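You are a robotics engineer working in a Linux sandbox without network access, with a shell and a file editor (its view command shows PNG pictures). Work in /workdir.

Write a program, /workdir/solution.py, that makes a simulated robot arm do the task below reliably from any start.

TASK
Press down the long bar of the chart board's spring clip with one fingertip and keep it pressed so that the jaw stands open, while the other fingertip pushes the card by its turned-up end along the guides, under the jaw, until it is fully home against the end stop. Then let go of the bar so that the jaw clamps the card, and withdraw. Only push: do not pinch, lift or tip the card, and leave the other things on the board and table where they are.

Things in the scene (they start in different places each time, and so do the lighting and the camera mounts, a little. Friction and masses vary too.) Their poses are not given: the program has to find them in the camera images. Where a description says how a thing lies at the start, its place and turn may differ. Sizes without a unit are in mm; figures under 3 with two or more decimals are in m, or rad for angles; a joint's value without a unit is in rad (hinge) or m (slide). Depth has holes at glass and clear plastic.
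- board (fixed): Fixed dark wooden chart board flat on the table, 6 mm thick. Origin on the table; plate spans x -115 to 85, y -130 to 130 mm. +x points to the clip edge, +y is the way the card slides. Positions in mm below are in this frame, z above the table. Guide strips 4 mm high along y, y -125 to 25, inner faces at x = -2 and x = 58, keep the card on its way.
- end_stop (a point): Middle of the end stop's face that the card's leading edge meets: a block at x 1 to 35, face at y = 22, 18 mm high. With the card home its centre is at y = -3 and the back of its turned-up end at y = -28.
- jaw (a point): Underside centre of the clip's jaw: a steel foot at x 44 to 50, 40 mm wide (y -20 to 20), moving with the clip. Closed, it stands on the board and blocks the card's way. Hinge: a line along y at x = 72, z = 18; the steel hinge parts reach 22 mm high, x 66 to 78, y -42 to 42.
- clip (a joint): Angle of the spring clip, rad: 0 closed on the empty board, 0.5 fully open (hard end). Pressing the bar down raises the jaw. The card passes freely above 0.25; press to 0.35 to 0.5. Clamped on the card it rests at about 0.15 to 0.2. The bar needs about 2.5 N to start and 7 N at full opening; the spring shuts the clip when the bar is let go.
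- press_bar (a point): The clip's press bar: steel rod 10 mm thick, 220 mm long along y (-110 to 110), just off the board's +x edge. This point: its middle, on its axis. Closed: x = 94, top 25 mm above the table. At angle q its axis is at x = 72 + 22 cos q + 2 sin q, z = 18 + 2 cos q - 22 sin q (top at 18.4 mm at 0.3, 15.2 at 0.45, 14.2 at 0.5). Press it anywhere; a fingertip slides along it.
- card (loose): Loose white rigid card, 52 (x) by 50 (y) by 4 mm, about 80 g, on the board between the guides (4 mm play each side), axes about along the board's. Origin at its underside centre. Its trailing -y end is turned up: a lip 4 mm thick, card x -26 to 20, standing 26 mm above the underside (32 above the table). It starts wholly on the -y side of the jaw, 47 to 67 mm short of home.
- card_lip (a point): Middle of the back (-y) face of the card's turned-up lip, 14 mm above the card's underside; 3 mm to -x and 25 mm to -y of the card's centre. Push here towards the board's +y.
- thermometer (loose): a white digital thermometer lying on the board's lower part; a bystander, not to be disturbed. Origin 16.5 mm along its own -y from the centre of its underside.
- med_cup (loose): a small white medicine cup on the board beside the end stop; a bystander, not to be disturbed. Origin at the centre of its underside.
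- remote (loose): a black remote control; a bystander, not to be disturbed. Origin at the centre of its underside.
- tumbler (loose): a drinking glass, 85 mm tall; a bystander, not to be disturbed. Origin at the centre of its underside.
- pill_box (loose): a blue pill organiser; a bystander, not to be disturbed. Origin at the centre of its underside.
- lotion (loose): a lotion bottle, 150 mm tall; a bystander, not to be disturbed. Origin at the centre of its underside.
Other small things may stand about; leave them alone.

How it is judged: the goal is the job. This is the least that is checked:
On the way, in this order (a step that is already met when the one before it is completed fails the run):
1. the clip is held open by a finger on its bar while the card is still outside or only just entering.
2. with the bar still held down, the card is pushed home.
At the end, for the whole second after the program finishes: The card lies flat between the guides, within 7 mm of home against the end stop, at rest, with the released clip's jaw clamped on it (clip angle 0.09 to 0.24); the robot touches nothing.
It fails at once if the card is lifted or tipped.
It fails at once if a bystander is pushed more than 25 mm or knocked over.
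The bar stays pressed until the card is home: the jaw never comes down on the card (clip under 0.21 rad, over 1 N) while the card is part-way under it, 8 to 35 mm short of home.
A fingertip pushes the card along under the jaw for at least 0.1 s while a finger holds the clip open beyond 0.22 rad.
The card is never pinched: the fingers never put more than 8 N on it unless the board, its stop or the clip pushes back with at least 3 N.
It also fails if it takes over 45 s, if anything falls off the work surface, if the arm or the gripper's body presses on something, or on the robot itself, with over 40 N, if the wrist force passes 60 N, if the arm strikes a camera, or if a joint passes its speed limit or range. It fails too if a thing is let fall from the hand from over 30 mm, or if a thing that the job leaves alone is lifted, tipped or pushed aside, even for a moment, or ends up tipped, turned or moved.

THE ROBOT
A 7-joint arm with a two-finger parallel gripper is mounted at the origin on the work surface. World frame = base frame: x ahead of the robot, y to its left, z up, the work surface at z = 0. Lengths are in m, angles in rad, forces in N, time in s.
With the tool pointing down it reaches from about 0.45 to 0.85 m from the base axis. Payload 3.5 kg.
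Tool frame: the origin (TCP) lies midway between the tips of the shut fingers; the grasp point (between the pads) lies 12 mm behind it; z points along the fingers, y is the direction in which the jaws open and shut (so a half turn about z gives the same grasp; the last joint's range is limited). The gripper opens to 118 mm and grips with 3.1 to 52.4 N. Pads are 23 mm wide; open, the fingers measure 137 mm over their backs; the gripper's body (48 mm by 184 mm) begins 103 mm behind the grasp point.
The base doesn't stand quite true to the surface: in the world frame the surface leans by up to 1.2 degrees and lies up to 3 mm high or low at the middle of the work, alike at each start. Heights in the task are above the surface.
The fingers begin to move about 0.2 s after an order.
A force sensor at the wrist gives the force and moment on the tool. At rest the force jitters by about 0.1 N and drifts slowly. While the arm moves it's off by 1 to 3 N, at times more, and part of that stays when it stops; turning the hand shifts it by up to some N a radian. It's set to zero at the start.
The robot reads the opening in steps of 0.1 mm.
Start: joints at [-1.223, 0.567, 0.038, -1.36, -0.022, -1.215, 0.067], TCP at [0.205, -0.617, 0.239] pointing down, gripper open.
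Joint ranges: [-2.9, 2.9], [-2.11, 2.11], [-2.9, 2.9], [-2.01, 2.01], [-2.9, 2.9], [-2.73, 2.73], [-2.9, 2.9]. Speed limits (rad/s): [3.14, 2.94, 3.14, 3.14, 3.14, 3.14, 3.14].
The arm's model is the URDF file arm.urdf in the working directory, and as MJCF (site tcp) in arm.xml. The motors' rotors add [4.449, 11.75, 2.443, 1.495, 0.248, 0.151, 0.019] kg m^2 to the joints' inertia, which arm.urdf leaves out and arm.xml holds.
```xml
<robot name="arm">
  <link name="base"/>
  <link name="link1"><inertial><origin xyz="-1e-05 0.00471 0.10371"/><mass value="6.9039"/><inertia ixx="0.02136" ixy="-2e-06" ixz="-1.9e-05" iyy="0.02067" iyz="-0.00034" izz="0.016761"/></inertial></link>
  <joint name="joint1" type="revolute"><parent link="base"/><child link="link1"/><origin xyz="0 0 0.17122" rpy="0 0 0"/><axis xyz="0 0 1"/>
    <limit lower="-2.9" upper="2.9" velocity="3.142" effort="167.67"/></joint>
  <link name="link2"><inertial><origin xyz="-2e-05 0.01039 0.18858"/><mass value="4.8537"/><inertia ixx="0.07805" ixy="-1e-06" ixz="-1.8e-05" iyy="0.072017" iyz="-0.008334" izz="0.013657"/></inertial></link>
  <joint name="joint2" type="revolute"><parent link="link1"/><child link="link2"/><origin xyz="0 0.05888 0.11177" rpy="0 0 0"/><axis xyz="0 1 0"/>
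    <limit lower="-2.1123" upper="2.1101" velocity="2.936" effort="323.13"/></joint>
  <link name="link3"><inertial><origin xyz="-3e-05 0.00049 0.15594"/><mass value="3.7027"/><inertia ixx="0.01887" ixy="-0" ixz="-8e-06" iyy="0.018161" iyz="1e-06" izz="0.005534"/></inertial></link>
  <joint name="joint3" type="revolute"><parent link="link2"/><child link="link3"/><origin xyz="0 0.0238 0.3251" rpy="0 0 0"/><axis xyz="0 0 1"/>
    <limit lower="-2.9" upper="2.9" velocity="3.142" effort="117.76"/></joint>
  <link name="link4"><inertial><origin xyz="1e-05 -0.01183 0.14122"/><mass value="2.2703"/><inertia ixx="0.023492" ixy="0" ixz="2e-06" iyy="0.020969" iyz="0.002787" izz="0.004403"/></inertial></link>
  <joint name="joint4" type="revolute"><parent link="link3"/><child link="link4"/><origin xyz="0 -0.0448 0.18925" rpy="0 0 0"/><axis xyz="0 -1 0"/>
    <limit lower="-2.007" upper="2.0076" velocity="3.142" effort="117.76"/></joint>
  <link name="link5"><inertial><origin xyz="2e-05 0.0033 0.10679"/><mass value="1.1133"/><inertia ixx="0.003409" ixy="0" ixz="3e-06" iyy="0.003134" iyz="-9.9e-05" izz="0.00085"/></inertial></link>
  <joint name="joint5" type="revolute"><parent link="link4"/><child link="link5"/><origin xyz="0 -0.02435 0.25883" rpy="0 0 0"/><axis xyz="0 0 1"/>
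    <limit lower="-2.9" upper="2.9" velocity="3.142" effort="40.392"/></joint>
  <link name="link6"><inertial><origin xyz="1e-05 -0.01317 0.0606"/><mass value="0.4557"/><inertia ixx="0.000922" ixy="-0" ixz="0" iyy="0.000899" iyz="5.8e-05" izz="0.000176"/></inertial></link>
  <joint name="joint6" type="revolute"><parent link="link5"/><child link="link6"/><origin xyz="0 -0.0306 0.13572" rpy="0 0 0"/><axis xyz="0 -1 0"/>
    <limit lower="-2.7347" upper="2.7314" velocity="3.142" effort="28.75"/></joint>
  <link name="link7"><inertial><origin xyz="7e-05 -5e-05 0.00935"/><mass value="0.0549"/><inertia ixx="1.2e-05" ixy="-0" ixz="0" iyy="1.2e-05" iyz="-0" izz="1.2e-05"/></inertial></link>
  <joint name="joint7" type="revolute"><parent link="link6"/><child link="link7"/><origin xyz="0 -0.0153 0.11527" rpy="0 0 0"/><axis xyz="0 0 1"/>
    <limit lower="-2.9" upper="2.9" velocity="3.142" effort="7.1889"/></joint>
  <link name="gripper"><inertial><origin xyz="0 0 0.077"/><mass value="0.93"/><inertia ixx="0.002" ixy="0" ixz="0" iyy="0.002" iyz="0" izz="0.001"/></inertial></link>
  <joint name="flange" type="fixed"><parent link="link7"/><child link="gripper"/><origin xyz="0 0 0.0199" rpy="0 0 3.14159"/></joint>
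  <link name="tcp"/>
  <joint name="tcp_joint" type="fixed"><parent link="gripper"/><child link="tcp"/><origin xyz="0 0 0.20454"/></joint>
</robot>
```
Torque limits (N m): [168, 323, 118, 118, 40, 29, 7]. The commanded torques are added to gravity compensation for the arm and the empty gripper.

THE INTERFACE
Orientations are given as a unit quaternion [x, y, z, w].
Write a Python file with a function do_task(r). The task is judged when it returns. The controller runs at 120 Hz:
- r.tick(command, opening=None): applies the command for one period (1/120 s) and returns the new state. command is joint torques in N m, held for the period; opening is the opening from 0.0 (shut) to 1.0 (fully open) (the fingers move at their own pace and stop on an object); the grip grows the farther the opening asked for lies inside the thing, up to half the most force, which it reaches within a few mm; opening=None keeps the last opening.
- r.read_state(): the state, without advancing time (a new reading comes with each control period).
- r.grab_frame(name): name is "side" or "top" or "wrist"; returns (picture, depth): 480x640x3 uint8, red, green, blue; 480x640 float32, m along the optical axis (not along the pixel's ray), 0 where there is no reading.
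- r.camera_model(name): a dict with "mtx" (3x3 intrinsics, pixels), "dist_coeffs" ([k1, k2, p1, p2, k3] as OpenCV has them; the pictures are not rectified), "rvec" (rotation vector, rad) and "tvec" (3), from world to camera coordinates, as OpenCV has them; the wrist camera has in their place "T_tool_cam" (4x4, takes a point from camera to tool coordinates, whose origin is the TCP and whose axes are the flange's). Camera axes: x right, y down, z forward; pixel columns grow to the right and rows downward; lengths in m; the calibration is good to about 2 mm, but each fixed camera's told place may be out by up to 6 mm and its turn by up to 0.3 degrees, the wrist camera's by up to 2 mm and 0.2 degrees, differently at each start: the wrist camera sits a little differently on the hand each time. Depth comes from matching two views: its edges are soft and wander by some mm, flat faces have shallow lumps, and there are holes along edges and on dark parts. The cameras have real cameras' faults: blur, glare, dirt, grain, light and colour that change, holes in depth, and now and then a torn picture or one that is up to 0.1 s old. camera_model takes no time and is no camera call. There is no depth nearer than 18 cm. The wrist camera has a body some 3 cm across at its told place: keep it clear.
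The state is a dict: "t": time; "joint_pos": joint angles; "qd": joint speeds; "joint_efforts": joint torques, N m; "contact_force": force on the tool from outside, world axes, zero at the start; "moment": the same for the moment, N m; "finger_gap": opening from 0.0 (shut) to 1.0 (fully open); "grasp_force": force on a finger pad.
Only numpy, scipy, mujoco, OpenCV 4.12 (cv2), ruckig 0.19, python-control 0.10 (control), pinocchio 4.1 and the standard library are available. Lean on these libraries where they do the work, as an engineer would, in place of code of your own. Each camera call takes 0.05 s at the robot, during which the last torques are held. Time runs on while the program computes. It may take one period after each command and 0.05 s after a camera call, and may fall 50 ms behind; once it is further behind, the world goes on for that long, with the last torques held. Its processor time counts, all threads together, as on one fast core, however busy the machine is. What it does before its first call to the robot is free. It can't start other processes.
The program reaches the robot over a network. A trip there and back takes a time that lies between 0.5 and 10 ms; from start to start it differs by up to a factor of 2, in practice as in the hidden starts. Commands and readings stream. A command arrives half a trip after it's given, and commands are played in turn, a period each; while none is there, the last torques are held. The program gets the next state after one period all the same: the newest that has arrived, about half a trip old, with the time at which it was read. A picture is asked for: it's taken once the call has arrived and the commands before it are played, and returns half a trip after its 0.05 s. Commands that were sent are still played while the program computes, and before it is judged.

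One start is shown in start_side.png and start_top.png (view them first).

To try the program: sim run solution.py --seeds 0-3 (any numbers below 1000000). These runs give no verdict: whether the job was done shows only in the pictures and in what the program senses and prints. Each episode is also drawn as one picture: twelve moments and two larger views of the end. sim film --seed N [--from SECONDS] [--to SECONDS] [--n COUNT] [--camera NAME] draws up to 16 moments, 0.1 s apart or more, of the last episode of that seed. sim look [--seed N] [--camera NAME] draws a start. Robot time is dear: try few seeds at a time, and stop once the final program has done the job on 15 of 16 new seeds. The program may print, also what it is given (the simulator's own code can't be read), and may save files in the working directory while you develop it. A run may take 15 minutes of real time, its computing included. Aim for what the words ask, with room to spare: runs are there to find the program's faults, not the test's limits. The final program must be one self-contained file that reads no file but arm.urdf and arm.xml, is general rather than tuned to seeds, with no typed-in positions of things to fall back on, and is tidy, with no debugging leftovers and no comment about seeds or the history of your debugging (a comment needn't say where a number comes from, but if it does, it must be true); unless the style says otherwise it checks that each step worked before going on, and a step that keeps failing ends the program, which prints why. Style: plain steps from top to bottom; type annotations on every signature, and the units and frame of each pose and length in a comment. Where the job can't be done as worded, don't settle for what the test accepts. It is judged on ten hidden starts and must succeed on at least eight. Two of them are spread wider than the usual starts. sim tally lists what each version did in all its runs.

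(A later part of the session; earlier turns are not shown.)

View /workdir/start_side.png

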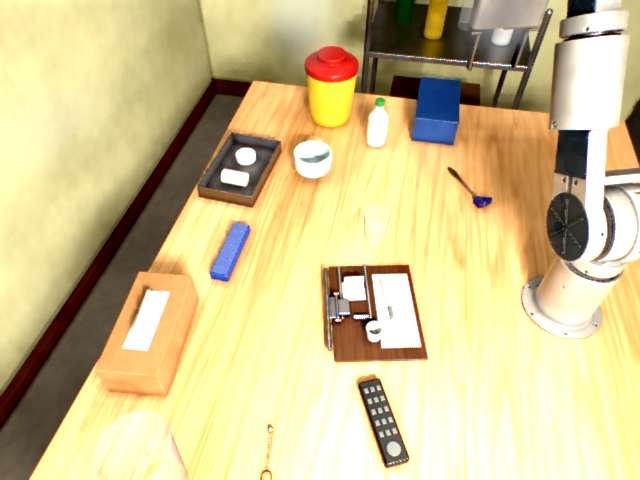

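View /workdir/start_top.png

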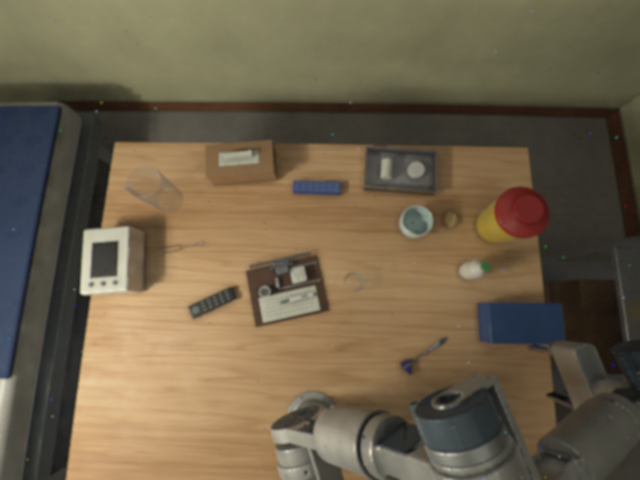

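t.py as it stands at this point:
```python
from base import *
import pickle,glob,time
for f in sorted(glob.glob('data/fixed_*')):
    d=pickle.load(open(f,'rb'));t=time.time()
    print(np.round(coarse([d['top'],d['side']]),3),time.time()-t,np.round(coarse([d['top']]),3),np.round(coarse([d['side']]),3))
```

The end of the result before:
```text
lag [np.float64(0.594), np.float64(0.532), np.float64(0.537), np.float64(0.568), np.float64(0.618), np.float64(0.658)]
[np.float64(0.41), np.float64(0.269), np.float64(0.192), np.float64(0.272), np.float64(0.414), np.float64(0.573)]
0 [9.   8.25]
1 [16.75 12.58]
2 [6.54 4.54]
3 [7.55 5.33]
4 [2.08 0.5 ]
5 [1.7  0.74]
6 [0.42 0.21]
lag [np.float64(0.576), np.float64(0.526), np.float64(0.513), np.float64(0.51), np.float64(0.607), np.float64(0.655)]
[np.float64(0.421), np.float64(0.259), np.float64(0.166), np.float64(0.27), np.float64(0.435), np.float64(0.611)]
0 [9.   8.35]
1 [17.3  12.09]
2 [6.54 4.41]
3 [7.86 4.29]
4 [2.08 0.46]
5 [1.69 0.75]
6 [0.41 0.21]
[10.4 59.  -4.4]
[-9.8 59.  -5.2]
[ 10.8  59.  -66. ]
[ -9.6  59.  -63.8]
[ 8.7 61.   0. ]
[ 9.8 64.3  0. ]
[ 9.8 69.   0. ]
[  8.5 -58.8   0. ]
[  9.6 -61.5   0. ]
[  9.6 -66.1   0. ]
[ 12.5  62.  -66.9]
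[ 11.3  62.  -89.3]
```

```bash
cd /workdir; cat > solution.py <<'E'
"""Hold a chart board's clip open with one fingertip and push the card home with the other.

Lengths are in m, angles in rad, forces in N, times in s. A pose is a 4x4 matrix; `a_b` takes
points from frame b to frame a. Frames: world (the robot's base), tool (origin at the TCP), cam
(OpenCV axes) and board (origin on the table, +x to the clip edge, +y the way the card slides).
"""
from __future__ import annotations

from collections import deque
from dataclasses import dataclass
from typing import Any, Callable, Iterator, TypeVar

import cv2
import mujoco
import numpy as np
import ruckig
from scipy.optimize import least_squares
from scipy.spatial.transform import Rotation

Array = np.ndarray
Result = TypeVar("Result")

DT = 1 / 120  # s, control period
TRIES = 3  # attempts at a step before giving up

# The board, in m in the board frame. Boxes are (x0, x1, y0, y1).
PLATE = (-0.115, 0.085, -0.130, 0.130)
PLATE_TOP = 0.006  # z
SHEET = (-0.105, -0.020, -0.110, 0.110)  # the light chart sheet on the plate, roughly
CARD_LANE = (0.002, 0.054, -0.085, -0.035)  # mostly covered by the card at the start
LANE_MIDDLE = 0.028  # x, midway between the guides
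CARD_TOP = 0.010  # z
CARD_WIDTH = 0.052  # along x
LIP_TOP = 0.032  # z
LIP_HOME = -0.028  # y of the lip's back with the card against the end stop
BAR_X = 0.0932  # x of the bar's axis, midway through its travel
BAR_TOP = 0.025  # z with the clip closed on the empty board
BAR_STROKE = 0.0093  # pressing this far opens the clip to about 0.43 rad

# The hand, in m.
FULL_GAP = 0.118  # between the pads, fully open
TIP_MIDDLE = 0.0045  # from a pad's face to the middle of its fingertip, along tool y
TIP_HALF_WIDTH = 0.0115  # along tool x
# Tool axes in the board frame: pointing down, fingers spread along x, camera on the -y side.
HAND_DOWN = np.array([[0.0, -1.0, 0.0], [-1.0, 0.0, 0.0], [0.0, 0.0, -1.0]])
HALF_TURN = np.diag([-1.0, -1.0, 1.0])  # about tool z


class StepFailed(Exception):
    """A step's check did not pass; the message says why."""


def retry(step: Callable[[], Result]) -> Result:
    """Run a step until it passes its own check, TRIES times at most."""
    for _ in range(TRIES - 1):
        try:
            return step()
        except StepFailed as why:
            print(f"trying again: {why}")
    return step()


def pose(rotation: Array, position: Any) -> Array:
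    """4x4 pose from a rotation matrix and a position (m, in the parent frame)."""
    matrix = np.eye(4)
    matrix[:3, :3], matrix[:3, 3] = rotation, position
    return matrix


def planar(x: float, y: float, yaw: float) -> Array:
    """Pose shifted by x, y (m, in the parent frame) and turned by yaw (rad) about z."""
    return pose(Rotation.from_euler("z", yaw).as_matrix(), [x, y, 0.0])


def transform(a_b: Array, points: Array) -> Array:
    """Points (..., 3; m) taken from frame b to frame a."""
    return points @ a_b[:3, :3].T + a_b[:3, 3]


def grid(xs: Array, ys: Array, z: float) -> Array:
    """Level grid of points (len(xs), len(ys), 3), in the unit and frame of the arguments."""
    x, y = np.meshgrid(xs, ys, indexing="ij")
    return np.stack([x, y, np.full_like(x, z)], axis=-1)


# ---------------------------------------------------------------------------------- the arm


def profile(start: Array, goal: Array, speed: float, accel: float) -> Iterator[Array]:
    """Jerk-limited straight path from rest to rest, one point per control period."""
    count = len(start)
    request, path = ruckig.InputParameter(count), ruckig.Trajectory(count)
    request.current_position, request.target_position = list(start), list(goal)
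    request.max_velocity = [speed] * count
    request.max_acceleration = [accel] * count
    request.max_jerk = [8 * accel] * count
    request.synchronization = ruckig.Synchronization.Phase
    ruckig.Ruckig(count).calculate(request, path)
    for time in np.arange(DT, path.duration + DT, DT):
        yield np.array(path.at_time(min(time, path.duration))[0])


class Arm:
    """Computed-torque position control with friction feed-forward, and the wrist force."""

    KP, KD, KI = 600.0, 36.0, 3000.0  # 1/s^2, 1/s, 1/s^3
    DRY_FRICTION = np.array([8.8, 16.7, 6.6, 7.6, 2.0, 1.65, 0.41])  # N m
    VISCOUS_FRICTION = np.array([8.3, 12.3, 4.5, 4.8, 0.5, 0.75, 0.21])  # N m s/rad
    LIMIT_MARGIN = 0.07  # rad, kept clear of the joints' ends

    def __init__(self, robot: Any) -> None:
        self.robot = robot
        self.model = mujoco.MjModel.from_xml_path("arm.xml")
        self.model.opt.gravity[:] = 0.0  # the robot compensates gravity itself
        self.model.opt.disableflags |= mujoco.mjtDisableBit.mjDSBL_CONSTRAINT
        self.data = mujoco.MjData(self.model)
        self.state = robot.read_state()
        self.goal = np.array(self.state["joint_pos"])  # rad
        self.goal_speed = np.zeros(7)  # rad/s
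        self.error_sum = np.zeros(7)  # rad s
        self.opening = 1.0  # share of FULL_GAP
        self.forces: deque[Array] = deque(maxlen=30)  # N, world axes, newest last
        self.force_zero = np.zeros(3)  # N, world axes

    def forward(self, joints: Array) -> Array:
        """world_tool for the given joint angles (rad)."""
        self.data.qpos[:] = joints
        mujoco.mj_kinematics(self.model, self.data)
        site = self.data.site("tcp")
        return pose(site.xmat.reshape(3, 3), site.xpos)

    def world_tool(self) -> Array:
        """The measured pose of the tool."""
        return self.forward(self.state["joint_pos"])

    def inverse(self, world_tool: Array, guess: Array) -> Array:
        """Joint angles (rad) for a pose; joint 3, the elbow's swivel, stays as in the guess."""
        joints, jacobian = guess.copy(), np.zeros((6, 7))
        free = [0, 1, 3, 4, 5, 6]
        for _ in range(60):
            now = self.forward(joints)
            turn = Rotation.from_matrix(world_tool[:3, :3] @ now[:3, :3].T).as_rotvec()
            error = np.r_[world_tool[:3, 3] - now[:3, 3], turn]
            if np.abs(error).max() < 1e-7:
                return joints
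            mujoco.mj_comPos(self.model, self.data)
            mujoco.mj_jacSite(self.model, self.data, jacobian[:3], jacobian[3:], 0)
            step = np.linalg.solve(jacobian[:, free], error)
            joints[free] += step * min(1.0, 0.3 / np.abs(step).max())
        raise StepFailed(f"the arm cannot reach {world_tool[:3, 3].round(3)}")

    def plan(self, world_tools: list[Array]) -> list[Array]:
        """Joint angles (rad) for the poses, with the least swivel that keeps them in range."""
        low, high = self.model.jnt_range.T
        for swivel in (0.0, -0.3, -0.6, -0.9):
            plans = []
            for world_tool in world_tools:
                bearing = np.arctan2(world_tool[1, 3], world_tool[0, 3])
                guess = np.array([bearing, 0.6, swivel, -1.6, 0.0, -0.9, 0.0])
                guess[6] = np.arctan2(*(self.forward(guess)[:3, :3].T @ world_tool[:3, 0])[1::-1])
                plans.append(self.inverse(world_tool, guess))
            if np.minimum(plans - low, high - plans).min() > self.LIMIT_MARGIN:
                return plans
        raise StepFailed("the board lies outside the joints' ranges")

    def send(self, torque: Array) -> None:
        """Apply joint torques (N m) for one period."""
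        self.state = self.robot.tick(torque, self.opening)
        self.forces.append(np.array(self.state["contact_force"]))

    def track(self, goal: Array) -> None:
        """Follow the next point (rad) of a joint path for one period."""
        speed = (goal - self.goal) / DT
        accel = np.clip((speed - self.goal_speed) / DT, -6.0, 6.0)
        error = self.goal - self.goal_speed * DT - self.state["joint_pos"]  # the reading is older
        self.goal, self.goal_speed = goal, speed
        self.error_sum += error * DT
        self.data.qpos[:], self.data.qvel[:] = self.state["joint_pos"], speed
        self.data.qacc[:] = (accel + self.KP * error + self.KD * (speed - self.state["qd"])
                             + self.KI * self.error_sum)
        mujoco.mj_inverse(self.model, self.data)
        sliding = np.clip((speed + 10.0 * error) / 0.004, -1.0, 1.0)
        self.send(self.data.qfrc_inverse + 0.95 * self.DRY_FRICTION * sliding
                  + self.VISCOUS_FRICTION * speed)

    def hold(self, duration: float) -> None:
        """Stay at the goal for a time (s)."""
        for _ in range(round(duration / DT)):
            self.track(self.goal)

    def rest(self) -> None:
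        """Settle in free air, then leave the arm to its joint friction, so that it keeps still."""
        self.hold(0.15)
        for _ in range(16):
            self.send(np.zeros(7))
        self.error_sum[:] = 0.0

    def move_joints(self, goal: Array) -> None:
        """Move through free air to joint angles (rad)."""
        for point in profile(self.goal, goal, 1.6, 2.5):
            self.track(point)

    def move_line(self, target: Array, speed: float,
                  until: Callable[[], bool] = lambda: False) -> bool:
        """Move the TCP straight to a point (m, world) at m/s; True if `until` stopped it early."""
        start = self.forward(self.goal)
        way = target - start[:3, 3]
        length = max(float(np.linalg.norm(way)), 1e-9)
        for along in profile(np.zeros(1), np.array([length]), speed, 0.1 + 3 * speed):
            point = start[:3, 3] + way * along / length
            self.track(self.inverse(pose(start[:3, :3], point), self.goal))
            if until():
                return True
        return False

    def zero_force(self) -> None:
        """Take the present wrist reading as no contact."""
        self.hold(0.35)
        self.force_zero = np.mean(self.forces, axis=0)

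    def force(self, periods: int = 5) -> Array:
        """Contact force on the tool (N, world axes), averaged over the last periods."""
        return np.mean(list(self.forces)[-periods:], axis=0) - self.force_zero


# ------------------------------------------------------------------------------- the cameras


@dataclass
class View:
    """One picture and the camera that took it."""

    grey: Array  # 0 to 255
    depth: Array  # m along the optical axis, 0 in holes
    mtx: Array
    dist: Array
    world_cam: Array

    def sample(self, world_frame: Array, points: Array) -> Array:
        """Grey levels at points (rows, columns, 3; m) given in a frame."""
        local = transform(np.linalg.inv(self.world_cam) @ world_frame, points).reshape(-1, 3)
        pixels = cv2.projectPoints(local, np.zeros(3), np.zeros(3), self.mtx, self.dist)[0]
        pixels = pixels.reshape(*points.shape[:2], 2).astype(np.float32)
        return cv2.remap(self.grey, pixels, None, cv2.INTER_LINEAR, borderMode=cv2.BORDER_REPLICATE)

    def cloud(self) -> Array:
        """A thinned cloud of the depth readings (n, 3; m, world)."""
        rows, columns = np.nonzero(self.depth[::8, ::8])
        pixels = 8.0 * np.c_[columns, rows]
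        rays = cv2.undistortPoints(pixels[:, None], self.mtx, self.dist)[:, 0]
        local = np.c_[rays, np.ones(len(rays))] * self.depth[8 * rows, 8 * columns, None]
        return transform(self.world_cam, local)


def take_view(arm: Arm, name: str) -> View:
    """Take a picture with the arm at rest."""
    picture, depth = arm.robot.grab_frame(name)
    camera = arm.robot.camera_model(name)
    if name == "wrist":
        world_cam = arm.world_tool() @ camera["T_tool_cam"]
    else:
        cam_world = pose(cv2.Rodrigues(np.asarray(camera["rvec"]))[0], np.ravel(camera["tvec"]))
        world_cam = np.linalg.inv(cam_world)
    grey = cv2.GaussianBlur(cv2.cvtColor(picture, cv2.COLOR_RGB2GRAY).astype(np.float32), (0, 0), 0.7)
    return View(grey, depth, np.asarray(camera["mtx"]), np.asarray(camera["dist_coeffs"]), world_cam)


def inside(x: Array, y: Array, box: tuple[float, ...], margin: float = 0.0) -> Array:
    """Which points lie in a box grown by a margin (all in m, in one frame)."""
    return (x > box[0] - margin) & (x < box[1] + margin) & (y > box[2] - margin) & (y < box[3] + margin)


def match_board(views: list[View], world_centre: Array, reach: float, cell: float, yaws: Array) -> Array:
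    """world_board by matching the board's pattern of dark and light against the pictures.

    The search covers `reach` (m) round the given frame in steps of `cell` (m), at the yaws (rad).
    """
    half = round(0.19 / cell)
    cells = half + round(reach / cell)
    axis = np.arange(-cells, cells + 1) * cell
    maps = [np.log(view.sample(world_centre, grid(axis, axis, PLATE_TOP)) + 10) for view in views]
    patch = np.arange(-half, half + 1) * cell
    best_score, best_pose = -1.0, np.eye(4)
    for yaw in yaws:
        x, y, _ = np.moveaxis(transform(planar(0.0, 0.0, -yaw), grid(patch, patch, 0.0)), -1, 0)
        pattern = np.where(inside(x, y, PLATE), -1.0, 0.0)
        pattern[inside(x, y, SHEET) | inside(x, y, CARD_LANE)] = 0.3
        near = inside(x, y, PLATE, 0.02)
        pattern = ((pattern - pattern[near].mean()) * near).astype(np.float32)
        scores = np.mean([cv2.matchTemplate(m, pattern, cv2.TM_CCOEFF_NORMED) for m in maps], axis=0)
        row, column = np.unravel_index(scores.argmax(), scores.shape)
        if scores[row, column] > best_score:
            best_score = scores[row, column]
            best_pose = planar(axis[row + half], axis[column + half], yaw)
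    if best_score < 0.35:
        raise StepFailed(f"nothing in the pictures looks like the board (match {best_score:.2f})")
    return world_centre @ best_pose


def seat_on_table(view: View, world_board: Array) -> Array:
    """world_board, raised and tilted onto the table surface that the depth shows round it."""
    x, y, z = transform(np.linalg.inv(world_board), view.cloud()).T
    table = inside(x, y, PLATE, 0.09) & ~inside(x, y, PLATE, 0.02) & (np.abs(z) < 0.015)
    if table.sum() < 200:
        raise StepFailed("too little of the table shows in the depth picture")
    terms = np.c_[x, y, np.ones_like(x)][table]
    slope_x, slope_y, height = least_squares(
        lambda plane: terms @ plane - z[table], np.zeros(3), loss="cauchy", f_scale=0.001).x
    return world_board @ pose(Rotation.from_rotvec([slope_y, -slope_x, 0.0]).as_matrix(), [0, 0, height])


def fit_outline(view: View, world_board: Array) -> Array:
    """world_board, shifted and turned on the table to fit the edges of the dark plate."""
    x0, x1, y0, y1 = PLATE
    sides = [((x0, y0), (x0, y1), (-1, 0)), ((x1, y0), (x1, y1), (1, 0)),
             ((x0, y0), (x1, y0), (0, -1)), ((x0, y1), (x1, y1), (0, 1))]
    count = 40
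    points = np.vstack([np.linspace(a, b, count + 4)[2:-2] for a, b, _ in sides])  # m, board
    normals = np.repeat([outward for _, _, outward in sides], count, axis=0)
    offsets = np.linspace(-0.005, 0.005, 51)  # m, along the outward normal
    scans = points[:, None] + offsets[:, None] * normals[:, None]
    scans = np.dstack([scans, np.full(scans.shape[:2], PLATE_TOP)])
    # Unknowns: shift in x and y, turn, and a growth of the outline, which takes up blur and glare.
    levers = points[:, 0] * normals[:, 1] - points[:, 1] * normals[:, 0]
    terms = np.c_[normals, levers, np.ones(len(points))]
    for _ in range(2):
        rise = np.gradient(np.log(view.sample(world_board, scans) + 10), axis=1)
        found = offsets[cv2.GaussianBlur(rise, (0, 1), 2.0).argmax(axis=1)]
        fit = least_squares(lambda p: terms @ p - found, np.zeros(4), loss="cauchy", f_scale=0.0005)
        world_board = world_board @ planar(*fit.x[:3])
    agreeing = (np.abs(fit.fun) < 0.001).reshape(4, count).mean(axis=1)
    if agreeing.mean() < 0.5 or np.sort(agreeing)[1] < 0.3:
        raise StepFailed(f"the board's edges do not fit the picture (shares {agreeing.round(2)})")
    return world_board


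def measure_board(view: View, rough: Array) -> Array:
    """world_board as one wrist picture shows it, starting from a rough world_board."""
    seated = seat_on_table(view, rough)
    return fit_outline(view, match_board([view], seated, 0.03, 0.003, np.radians(np.arange(-6, 7))))


def find_lip(view: View, world_board: Array) -> float:
    """y (m, board) of the back of the card's lip, seen from above or a little ahead of it."""
    ys = np.arange(-0.112, 0.0, 0.00025)
    lane = grid(LANE_MIDDLE + np.linspace(-0.016, 0.010, 27), ys, LIP_TOP)
    levels = np.median(view.sample(world_board, lane), axis=0)
    rise = levels[8:] - levels[:-8]
    first = int(np.argmax(rise > 0.5 * rise.max()))
    edge = first + int(rise[first:first + 12].argmax()) + 4
    if edge < 16 or np.median(levels[edge:edge + 120]) < 1.2 * np.median(levels[:edge]):
        raise StepFailed("the white card does not show between the guides")
    return float(ys[edge])


def find_card_middle(view: View, world_board: Array, lip_y: float) -> float:
    """x (m, board) of the card's middle, from its two sides, given the y (m, board) of its lip."""
    shifts = np.linspace(-0.004, 0.004, 33)
    ys = lip_y + np.linspace(0.020, 0.042, 23)
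    contrast = np.zeros(len(shifts))
    for side in (-1, 1):
        for offset, sign in ((-0.0007, 1), (0.0007, -1)):  # just on the card, just off it
            xs = LANE_MIDDLE + shifts + side * (CARD_WIDTH / 2 + offset)
            contrast += sign * view.sample(world_board, grid(xs, ys, CARD_TOP)).mean(axis=1)
    return LANE_MIDDLE + float(shifts[contrast.argmax()])


# ---------------------------------------------------------------------------------- the steps


class BoardHand:
    """The hand's place, force and straight moves, all in the board frame."""

    def __init__(self, arm: Arm, world_board: Array) -> None:
        self.arm, self.world_board = arm, world_board

    def position(self) -> Array:
        """The measured TCP (m, board)."""
        return transform(np.linalg.inv(self.world_board), self.arm.world_tool()[:3, 3])

    def force(self, periods: int = 5) -> Array:
        """Contact force on the tool (N, board axes), averaged over the last periods."""
        return self.world_board[:3, :3].T @ self.arm.force(periods)

    def move(self, speed: float, y: float | None = None, z: float | None = None,
             until: Callable[[], bool] = lambda: False) -> bool:
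        """Move the TCP to a new y or z (m, board) at m/s; True if `until` stopped it early."""
        target = transform(np.linalg.inv(self.world_board), self.arm.forward(self.arm.goal)[:3, 3])
        target[1] = target[1] if y is None else y
        target[2] = target[2] if z is None else z
        return self.arm.move_line(transform(self.world_board, target), speed, until)


def locate_roughly(arm: Arm) -> Array:
    """world_board to about 10 mm, from the two fixed cameras."""
    views = [take_view(arm, name) for name in ("top", "side")]
    reach_middle = planar(0.6, 0.0, 0.0)  # m, world: the search covers the arm's reach ahead
    return match_board(views, reach_middle, 0.4, 0.005, np.radians(np.arange(-180, 180, 5)))


def locate_precisely(arm: Arm, rough: Array) -> tuple[Array, float, float]:
    """world_board, the x of the card's middle and the y of its lip's back (m, board).

    Two wrist pictures are taken half a turn apart: the camera's mounting error cancels in the mean.
    """

    def look() -> tuple[Array, float, float]:
        view = take_view(arm, "wrist")
        world_board = measure_board(view, rough)
        lip_y = find_lip(view, world_board)
        return world_board, find_card_middle(view, world_board, lip_y), lip_y

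    over_board = rough @ pose(HAND_DOWN, [0.03, 0.02, 0.20])  # TCP in m, board
    sights = []
    for joints in arm.plan([over_board @ pose(HALF_TURN, [0, 0, 0]), over_board]):
        arm.move_joints(joints)
        arm.rest()
        sights.append(retry(look))
    boards, card_xs, lip_ys = (np.array(values) for values in zip(*sights))
    if np.linalg.norm(boards[0, :3, 3] - boards[1, :3, 3]) > 0.014 or np.ptp(lip_ys) > 0.004:
        raise StepFailed("the two wrist pictures disagree about the board or the card")
    world_board = pose(Rotation.from_matrix(boards[:, :3, :3]).mean().as_matrix(), boards[:, :3, 3].mean(axis=0))
    return world_board, float(card_xs.mean()), float(lip_ys.mean())


def place_fingers(hand: BoardHand, card_x: float, lip_y: float) -> None:
    """Hover with one fingertip over the bar and the other behind the lip (arguments: m, board)."""
    arm = hand.arm
    arm.opening = (BAR_X - card_x - 2 * TIP_MIDDLE) / FULL_GAP
    x, y = (BAR_X + card_x) / 2, lip_y - TIP_HALF_WIDTH - 0.004  # TCP in m, board
    route = [(x, y, 0.08), (x, y, PLATE_TOP), (x, LIP_HOME, PLATE_TOP)]  # the last two bound the work
    arm.move_joints(arm.plan([hand.world_board @ pose(HAND_DOWN, point) for point in route])[0])
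    hand.move(0.06, z=LIP_TOP + 0.008)
    arm.hold(0.2)
    if abs(arm.state["finger_gap"] - arm.opening) * FULL_GAP > 0.001:
        raise StepFailed("the fingers did not reach their spacing")


def press_bar(hand: BoardHand) -> float:
    """Feel for the bar and press it down. Returns the TCP's z (m, board) at first touch."""
    hand.move(0.03, z=LIP_TOP + 0.008)
    hand.arm.zero_force()
    touched = hand.move(0.010, z=BAR_TOP - 0.007, until=lambda: hand.force(3)[2] > 1.5)
    touch_z = float(hand.position()[2])
    if not touched or abs(touch_z - BAR_TOP) > 0.005:
        raise StepFailed(f"the bar was not felt where it should be (z {touch_z:.4f} m)")
    hand.move(0.010, z=touch_z - BAR_STROKE, until=lambda: hand.force()[2] > 12.0)
    hand.arm.hold(0.3)
    stroke, load = touch_z - hand.position()[2], hand.force(20)[2]
    if stroke < BAR_STROKE - 0.0015 or not 4.0 < load < 12.0:
        raise StepFailed(f"the clip did not open (bar down {stroke:.4f} m under {load:.1f} N)")
    return touch_z


def push_card(hand: BoardHand) -> None:
    """Slide along the pressed bar until the card is felt against the end stop, then ease off it."""
    home_y = LIP_HOME - TIP_HALF_WIDTH  # TCP in m, board

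    def upset() -> bool:
        _, drag, load = hand.force()
        return load < 2.0 or -drag > 1.2 * load + 4.0

    felt = False
    if not (hand.move(0.020, y=home_y - 0.008, until=upset) or hand.move(0.005, y=home_y - 0.0045, until=upset)):
        sliding_drag = -hand.force(30)[1]
        felt = hand.move(0.004, y=home_y + 0.005, until=lambda: -hand.force()[1] > sliding_drag + 2.5)
    end_y, load = hand.position()[1], hand.force()[2]
    hand.move(0.010, y=end_y - 0.004)  # clear of the lip, so that rising cannot lift the card
    if not felt or end_y < home_y - 0.0035:
        raise StepFailed(f"the end stop was not felt (push ended {home_y - end_y:.4f} m short "
                         f"of home with {load:.1f} N on the bar)")


def release_bar(hand: BoardHand, touch_z: float) -> float:
    """Let the bar rise gently. Returns how far (m) below its closed height it left the finger."""
    hand.move(0.008, z=touch_z + 0.004, until=lambda: hand.force(3)[2] < 1.5)
    sag = touch_z - float(hand.position()[2])
    hand.move(0.04, z=LIP_TOP + 0.015)
    return sag


def check_card_home(hand: BoardHand) -> float:
    """How far (m) the card lies short of home, by the wrist camera."""
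    view = take_view(hand.arm, "wrist")
    world_board = measure_board(view, hand.world_board)
    short = LIP_HOME - find_lip(view, world_board)
    if abs(short) > 0.004:
        raise StepFailed(f"the card is seen {short:.4f} m short of home")
    return short


def do_task(r: Any) -> None:
    """Clamp the card under the clip; print the outcome, or why a step failed."""
    cv2.setNumThreads(1)
    arm = Arm(r)
    try:
        rough = retry(lambda: locate_roughly(arm))
        arm.move_line(arm.world_tool()[:3, 3] + [0.0, 0.0, 0.07], 0.2)  # clear of tall things
        world_board, card_x, lip_y = locate_precisely(arm, rough)

        hand = BoardHand(arm, world_board)
        place_fingers(hand, card_x, lip_y)
        touch_z = retry(lambda: press_bar(hand))
        retry(lambda: push_card(hand))
        sag = release_bar(hand, touch_z)

        hand.move(0.15, z=0.10)
        arm.opening = 1.0
        hand.move(0.15, y=0.07, z=0.20)
        arm.rest()
        if not 0.0015 < sag < 0.006:
            raise StepFailed(f"the jaw is not resting on the card (bar {sag:.4f} m below closed)")
        short = retry(lambda: check_card_home(hand))
        print(f"done: card seen {short:.4f} m short of home, bar resting {sag:.4f} m below closed")
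    except StepFailed as why:
        print(f"stopped: {why}")
        arm.hold(0.2)
E
cat > t.py <<'E'
from solution import *
import solution as S,pickle,glob,time
np.set_printoptions(suppress=True,linewidth=150,precision=2)
cv2.setNumThreads(1)
class R:
    def __init__(s,fr,cam,st):s.fr,s.cam,s.st=fr,cam,st
    def read_state(s):return s.st
    def grab_frame(s,n):return s.fr[n]
    def camera_model(s,n):return s.cam[n]
desc=lambda B:np.r_[B[:3,3]*1e3,Rotation.from_matrix(B[:3,:3]).as_euler('xyz',degrees=True)]
if __name__=='__main__':
  for f in sorted(glob.glob('data/fixed_*')):
    d=pickle.load(open(f,'rb'));t=time.time()
    A=Arm(R({n:d[n][0] for n in('top','side')},{n:d[n][1] for n in('top','side')},d['state']))
    print(desc(locate_roughly(A)),time.time()-t)
  ims=[]
  for f in sorted(glob.glob('data/ex1_*')):
    d=pickle.load(open(f,'rb'));c=d['c']
    for k in(0,3,4,1):
        fr,_,st=d['views'][k];A=Arm(R({'wrist':fr},{'wrist':d['cam']},st));t=time.time()
        v=take_view(A,'wrist');B=measure_board(v,planar(*c[1:]));y=find_lip(v,B)
        print(k,desc(B),y*1e3,find_card_middle(v,B,y)*1e3,time.time()-t)
        if k in(0,4):
            im=cv2.cvtColor(v.sample(B,grid(np.arange(-.13,.11,.0004),np.arange(-.145,.145,.0004),.006)).astype('u1'),cv2.COLOR_GRAY2BGR)
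            P=lambda x,y:(round((y+.145)/.0004),round((x+.13)/.0004))
            for b in(PLATE,(-.002,.058,-.125,.025),(.001,.035,.022,.028)):cv2.rectangle(im,P(b[0],b[2]),P(b[1],b[3]),(0,0,255))
            ims.append(im)
  cv2.imwrite('m.png',np.vstack([np.hstack(ims[:2]),np.hstack(ims[2:])]))
E
python t.py
```

View /workdir/m.png

```text
[525.  85.   0.   0.   0.  -5.] 0.14380383491516113
[475. -35.   0.   0.   0. -20.] 0.11463594436645508
[610.  20.   0.   0.   0.  20.] 0.11589264869689941
[550. -55.   0.   0.   0. -20.] 0.11670637130737305
[450.  80.   0.   0.   0. -10.] 0.1096658706665039
[ 500. -110.    0.    0.    0.    5.] 0.11352777481079102
[500. 165.   0.   0.   0. -10.] 0.10910964012145996
[ 445. -125.    0.    0.    0.   15.] 0.11545062065124512
[520.  45.   0.   0.   0. -20.] 0.11173534393310547
[485. 185.   0.   0.   0.  15.] 0.10564827919006348
0 [520.7   41.92   1.57  -0.63   0.91 -22.17] -77.49999999999997 30.0 0.03973579406738281
3 [520.67  41.94   1.53  -0.64   0.94 -22.17] -77.24999999999997 29.75 0.03283953666687012
4 [522.23  42.43   1.4   -0.37   0.48 -22.04] -74.74999999999997 28.5 0.032968997955322266
1 [520.98  41.84   1.78  -0.64   0.95 -22.15] -76.99999999999997 29.75 0.03526186943054199
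0 [610.37  15.81   1.14  -0.01   0.99  20.59] -86.49999999999999 30.0 0.03389739990234375
3 [610.47  15.81   1.16   0.     0.99  20.59] -86.49999999999999 30.0 0.03421735763549805
4 [607.67  15.85   1.15   0.23   0.89  20.64] -85.99999999999999 24.75 0.03322434425354004
1 [609.63  13.39   1.     0.     0.98  20.59] -84.74999999999997 31.75 0.03532552719116211
```

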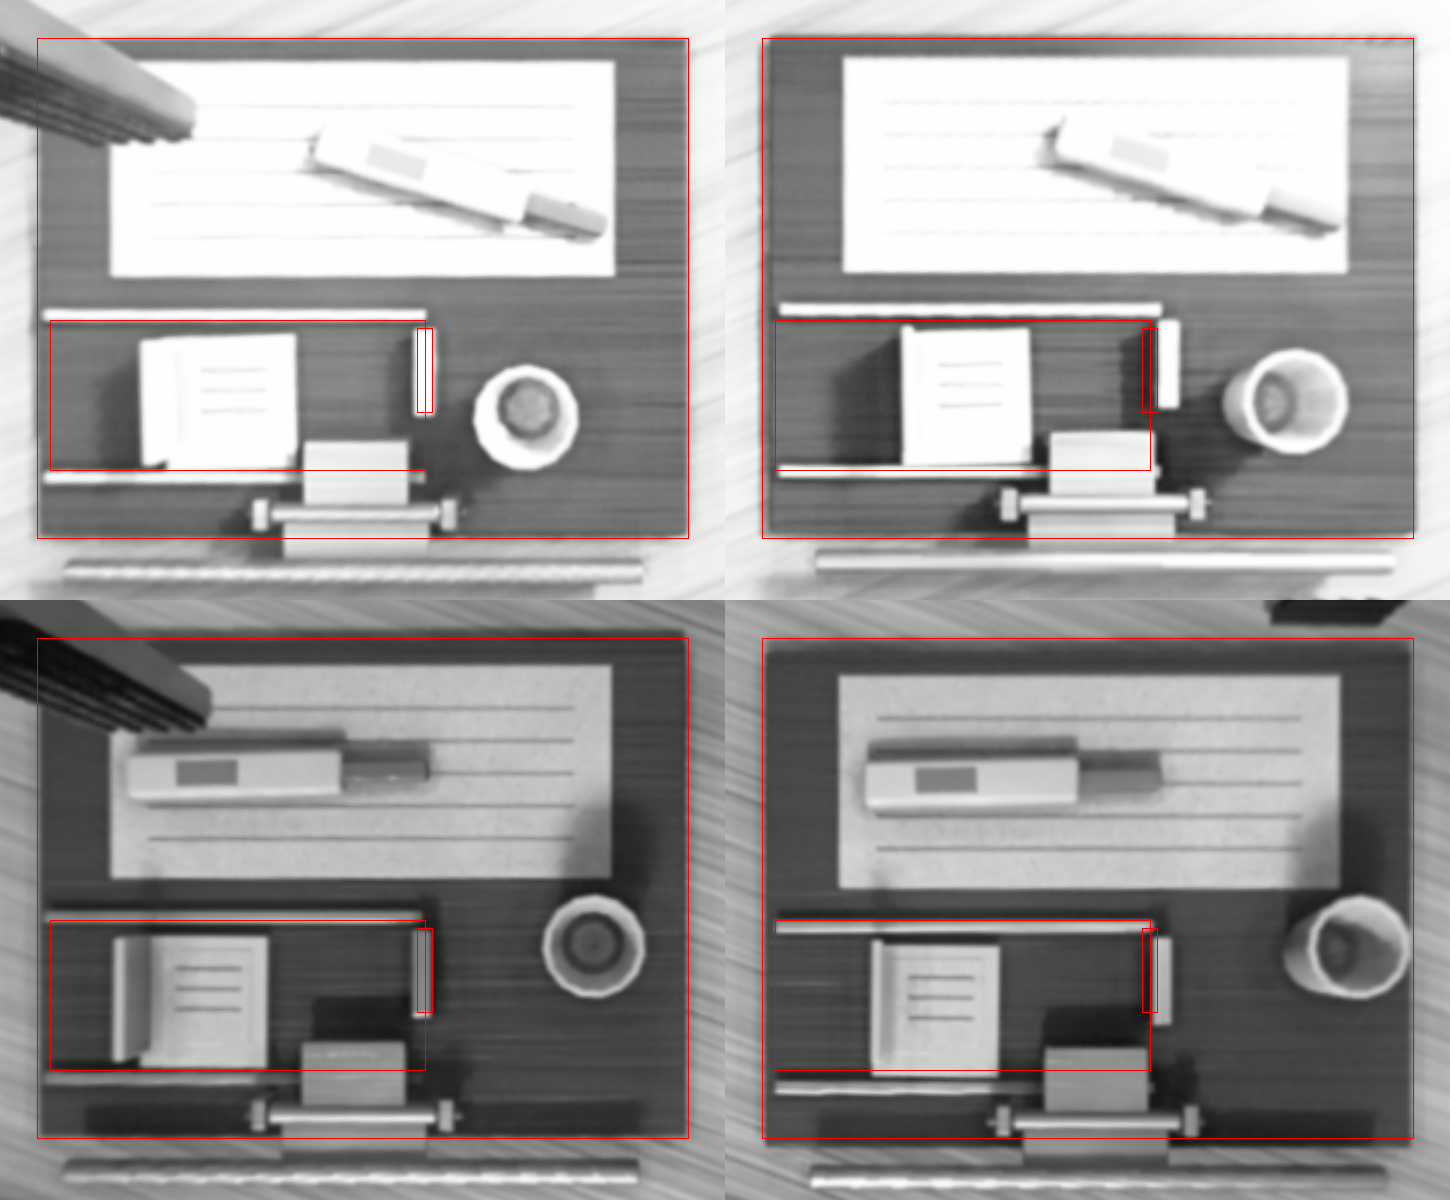

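```bash
cd /workdir; python - <<'E'
s=open('solution.py').read()
a=s.index('def seat_on_table');b=s.index('def measure_board')
s=s[:a]+'''def robust_fit(terms: Array, values: Array, tolerance: float) -> Array:
    """Solve terms @ x = values (m), ignoring values that lie well beyond the tolerance (m)."""
    solution = np.zeros(terms.shape[1])
    for loss in ("soft_l1", "cauchy"):
        solution = least_squares(lambda x: (terms @ x - values) / tolerance, solution,
                                 lambda x: terms / tolerance, loss=loss, x_scale="jac").x
    return solution


def seat_on_table(view: View, world_board: Array) -> Array:
    """world_board, raised and tilted onto the table surface that the depth shows round it."""
    x, y, z = transform(np.linalg.inv(world_board), view.cloud()).T
    table = inside(x, y, PLATE, 0.09) & ~inside(x, y, PLATE, 0.02) & (np.abs(z) < 0.015)
    if table.sum() < 200:
        raise StepFailed("too little of the table shows in the depth picture")
    slope_x, slope_y, height = robust_fit(np.c_[x, y, np.ones_like(x)][table], z[table], 0.001)
    return world_board @ pose(Rotation.from_rotvec([slope_y, -slope_x, 0.0]).as_matrix(), [0, 0, height])


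def board_edges() -> tuple[Array, Array]:
    """Points (m, board) along the board's dark-to-light edges, and unit normals to the light side."""
    points, normals = [], []
    for (x0, x1, y0, y1), z, outwards, spacing in (
            (PLATE, PLATE_TOP, 1, 0.012), (SHEET, PLATE_TOP, -1, 0.004),
            (GUIDES[0], GUIDE_TOP, -1, 0.004), (GUIDES[1], GUIDE_TOP, -1, 0.004)):
        xs, ys = np.arange(x0 + 0.005, x1 - 0.005, spacing), np.arange(y0 + 0.005, y1 - 0.005, spacing)
        for side in (-1, 1):
            points += [(x1 if side > 0 else x0, y, z) for y in ys]
            points += [(x, y1 if side > 0 else y0, z) for x in xs]
            normals += [(side * outwards, 0, 0)] * len(ys) + [(0, side * outwards, 0)] * len(xs)
    return np.array(points), np.array(normals)


def fit_edges(view: View, world_board: Array) -> Array:
    """world_board, shifted and turned on the table to fit the board's edges in the picture."""
    points, normals = board_edges()
    offsets = np.linspace(-0.005, 0.005, 51)  # m, along the normal
    scans = points[:, None] + offsets[:, None] * normals[:, None]
    # Unknowns: shift in x and y, turn, and how far blur and glare spread the light parts.
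    terms = np.c_[normals[:, :2], np.cross(points, normals)[:, 2], np.ones(len(points))]
    for _ in range(2):
        rise = np.gradient(view.sample(world_board, scans), axis=1)
        found = offsets[cv2.GaussianBlur(rise, (0, 1), 2.0).argmax(axis=1)]
        fit = robust_fit(terms, found, 0.0005)
        world_board = world_board @ planar(*fit[:3])
    agrees = np.abs(terms @ fit - found) < 0.001
    share = min(agrees[normals[:, axis] != 0].mean() for axis in (0, 1))
    if share < 0.4:
        raise StepFailed(f"only {share:.0%} of the board's edges fit the picture")
    return world_board


'''+s[b:]
s=s.replace('fit_outline','fit_edges').replace("SHEET = (-0.105, -0.020, -0.110, 0.110)  # the light chart sheet on the plate, roughly","SHEET = (-0.105, -0.021, -0.100, 0.100)  # the light chart sheet on the plate\nGUIDES = ((-0.006, -0.002, -0.125, 0.025), (0.058, 0.062, -0.125, 0.025))\nGUIDE_TOP = 0.010  # z")
open('solution.py','w').write(s)
t=open('t.py').read()
t=t.replace("        if k in(0,4):","""        pts,nr=board_edges();off=np.linspace(-.005,.005,101);fo=off[cv2.GaussianBlur(np.gradient(v.sample(B,pts[:,None]+off[:,None]*nr[:,None]),axis=1),(0,1),4).argmax(1)]
        key=(pts*abs(nr)).sum(1).round(4)+abs(nr[:,1])*10
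        print('    ',' '.join(f"{'xy'[int(kk>5)]}{(kk-10*(kk>5))*1e3:.0f}:{np.median((fo*nr.sum(1))[key==kk])*1e3:+.1f}" for kk in np.unique(key)))
        if k in(0,4):""")
open('t.py','w').write(t)
E
python t.py | tail -16
```

View /workdir/m.png

```text
0 [520.68  42.07   1.57  -0.63   0.91 -22.16] -77.74999999999997 30.0 0.040065765380859375
     x-115:+0.2 x-105:-0.6 x-21:+1.6 x-6:-0.4 x-2:+0.2 x58:+0.5 x62:+0.3 x85:-0.1 y-130:+0.2 y-100:-1.2 y100:+0.5 y130:-0.3
3 [520.63  42.02   1.53  -0.64   0.94 -22.15] -77.24999999999997 29.75 0.04084134101867676
     x-115:+0.3 x-105:-0.6 x-21:+1.6 x-6:-0.4 x-2:+0.2 x58:+0.5 x62:+0.3 x85:+0.0 y-130:-0.7 y-100:-1.1 y100:+0.6 y130:-0.3
4 [521.71  45.31   1.39  -0.37   0.48 -22.16] -77.24999999999997 30.0 0.04198813438415527
     x-115:+0.6 x-105:-0.7 x-21:+1.6 x-6:-0.5 x-2:+0.3 x58:+0.1 x62:+0.3 x85:+0.3 y-130:-3.9 y-100:-0.5 y100:+1.4 y130:-1.1
1 [520.85  41.85   1.78  -0.64   0.95 -22.18] -76.74999999999997 30.0 0.04086732864379883
     x-115:+0.5 x-105:-0.6 x-21:+1.4 x-6:-0.4 x-2:+0.1 x58:+0.1 x62:+0.2 x85:-0.2 y-130:+0.6 y-100:-0.8 y100:+0.7 y130:-0.4
0 [611.62  15.34   1.12  -0.02   0.99  20.37] -85.49999999999999 29.25 0.03953051567077637
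     x-115:-5.0 x-105:-0.1 x-21:+1.1 x-6:-0.3 x-2:+0.1 x58:-0.3 x62:+0.1 x85:-1.6 y-130:+1.5 y-100:-0.3 y100:+0.0 y130:-0.1
3 [611.6   15.35   1.15  -0.     0.99  20.4 ] -85.49999999999999 29.25 0.0401611328125
     x-115:-5.0 x-105:-0.1 x-21:+1.1 x-6:-0.5 x-2:+0.1 x58:-0.4 x62:+0.0 x85:-1.7 y-130:+1.5 y-100:-0.2 y100:+0.0 y130:-0.1
4 [612.51  17.92   1.07   0.22   0.89  20.4 ] -86.24999999999999 29.25 0.03916430473327637
     x-115:-5.0 x-105:-0.1 x-21:+1.0 x-6:-0.4 x-2:+0.1 x58:-0.6 x62:+0.2 x85:-1.6 y-130:+0.5 y-100:+0.0 y100:+0.3 y130:-1.1
1 [611.62  15.34   0.95  -0.     0.98  20.37] -85.74999999999999 29.5 0.0473933219909668
     x-115:-3.8 x-105:-0.1 x-21:+1.1 x-6:-0.5 x-2:+0.1 x58:-0.4 x62:+0.1 x85:-1.5 y-130:+1.6 y-100:-0.2 y100:+0.1 y130:-0.4
```

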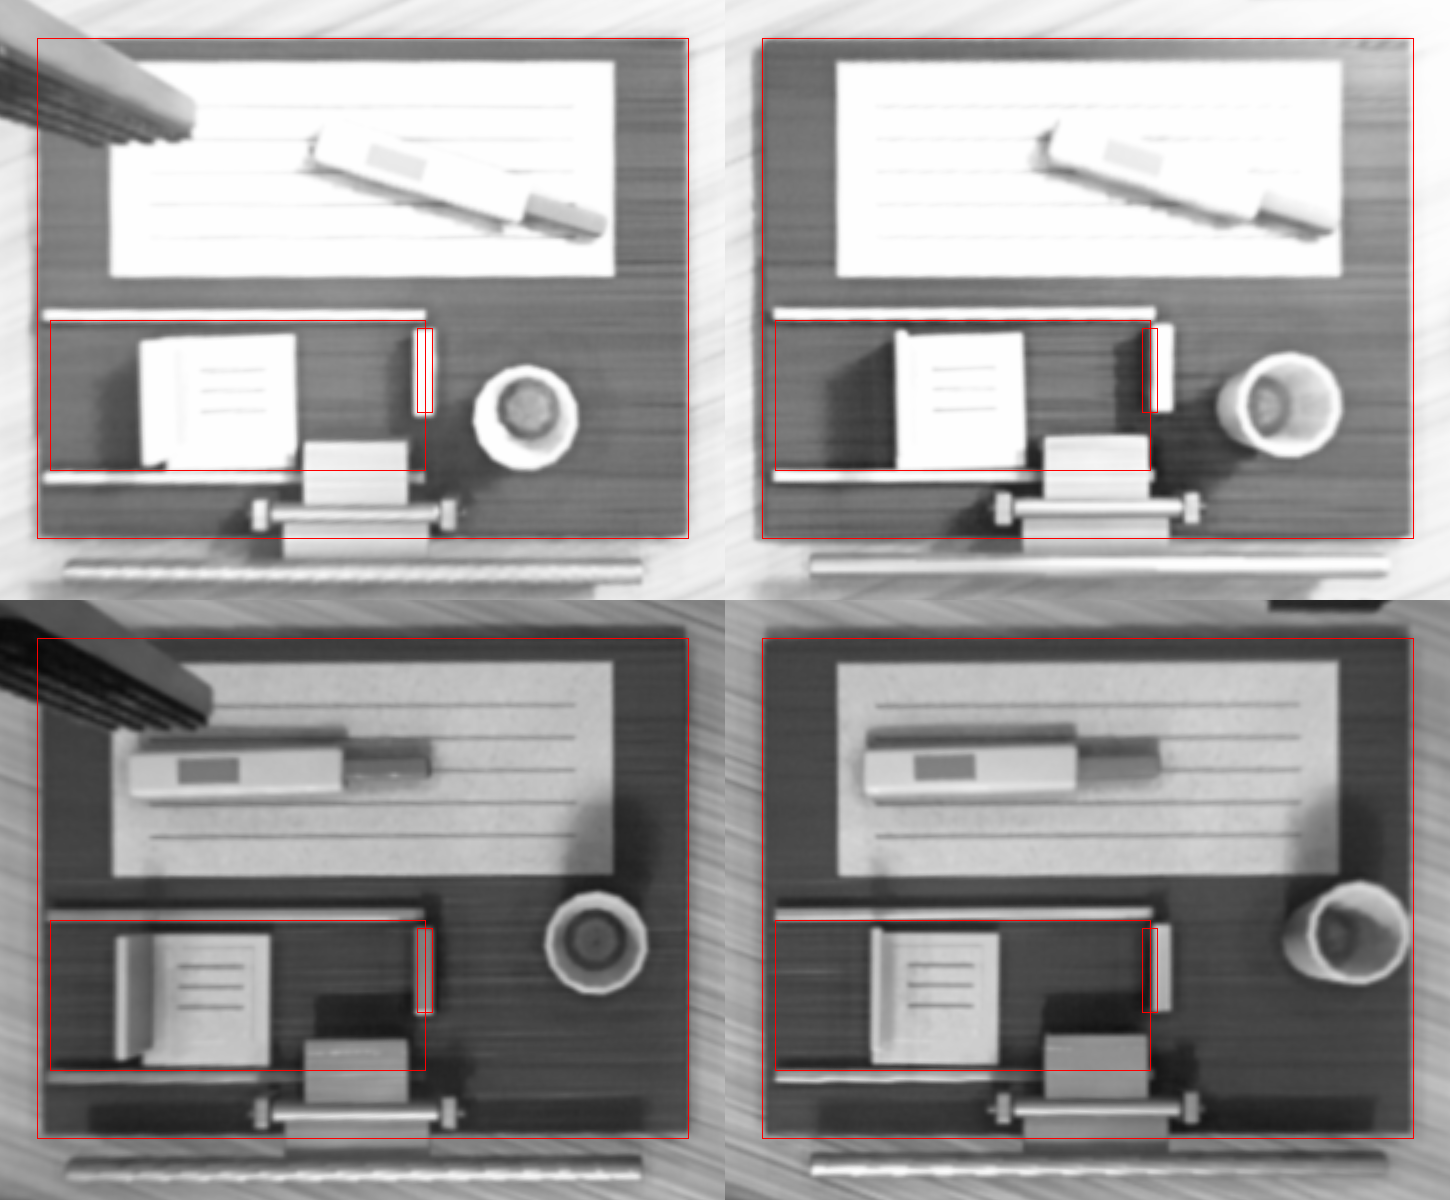

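```bash
cd /workdir; sed -i 's/SHEET = (-0.105, -0.021/SHEET = (-0.105, -0.020/' solution.py
cat > wrap.txt <<'E'

import pickle as _p
_do=do_task
class _R:
    def __init__(s,r):s.r=r;s.L=[];s.F=[];s.st=r.read_state();s.ev=[]
    def read_state(s):return s.r.read_state()
    def camera_model(s,n):return s.r.camera_model(n)
    def grab_frame(s,n):
        f=s.r.grab_frame(n);s.F.append((n,f,s.r.camera_model(n),s.st));return f
    def tick(s,c,o=None):
        st=s.st=s.r.tick(c,o);s.L.append(np.r_[st['t'],s.arm.goal,st['joint_pos'],st['qd'],c,st['contact_force'],st['moment'],st['finger_gap'],st['joint_efforts'],s.arm.force_zero]);return st
def do_task(r):
    R=_R(r);g=globals();i0=Arm.__init__
    def ini(s,x):i0(s,x);R.arm=s
    Arm.__init__=ini
    for n in('locate_roughly','locate_precisely','measure_board','place_fingers','press_bar','push_card','release_bar','check_card_home'):
        def w(*a,f=g[n],n=n):
            t=R.st['t'];o=None
            try:o=f(*a);return o
            finally:R.ev.append((n,t,R.st['t'],o))
        g[n]=w
    try:_do(R)
    finally:
        B=R.ev[0][3];name=f'data/run_{B[0,3]*1e3:.0f}_{B[1,3]*1e3:.0f}_{np.degrees(np.arctan2(B[1,0],B[0,0])):.0f}.pkl';print(name)
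        _p.dump(dict(L=np.array(R.L),F=R.F,ev=R.ev),open(name,'wb'))
E
cat > plot.py <<'E'
import sys,pickle,matplotlib.pyplot as plt
from t import *
fs=sys.argv[1:];fig,ax=plt.subplots(4,len(fs),figsize=(max(14,6*len(fs)),13),squeeze=False,sharex='col')
for k,f in enumerate(fs):
    d=pickle.load(open(f,'rb'));L=d['L'];ev={e[0]:e for e in d['ev']}
    for e in d['ev']:
        if e[0]=='measure_board' and e[3] is not None:print('  ',desc(e[3]))
    B,cx,ly=ev['locate_precisely'][3];print(f,desc(B),cx,ly,[(e[0][:7],round(e[2],1)) for e in d['ev'][3:]],ev['press_bar'][3])
    A=Arm(R(0,0,d['F'][0][3]));L=L[(L[:,0]>ev['place_fingers'][2]-1)&(L[:,0]<ev.get('release_bar',d['ev'][-1])[2])];Bi=np.linalg.inv(B)
    G=np.array([(Bi@A.forward(q))[:3,3] for q in L[:,1:8]])*1e3;P=np.array([(Bi@A.forward(q))[:3,3] for q in L[:,8:15]])*1e3
    F=(L[:,29:32]-L[:,43:46])@B[:3,:3];t=L[:,0];print('  q',L[-1,8:15])
    ax[0,k].plot(t,P[:,2]);ax[0,k].set_ylim(12,34);ax[0,k].set_title(f)
    ax[1,k].plot(t,P[:,1]);ax[1,k].axhline(-39.5);ax[2,k].plot(t,P-G);ax[3,k].plot(t,F)
    for a in ax[:,k]:a.grid(True)
plt.tight_layout();plt.savefig('p.png')
E
cat solution.py wrap.txt > dev.py; sim run dev.py --seeds 0
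```

```text
seed 0: ran (22.36 s, 0.13 s of it while the program computed)
  peaks (forces smoothed over 0.04 s; joint_speed as a share of its limit): {'wrist_N': 11.93, 'joint_speed': 0.51}
  printed:
    done: card seen 0.0005 m short of home, bar resting 0.0036 m below closed
    data/run_520_45_-20.pkl
seed 0 drawn, picture: /workdir/pics/film_13_0.png
1 run
```

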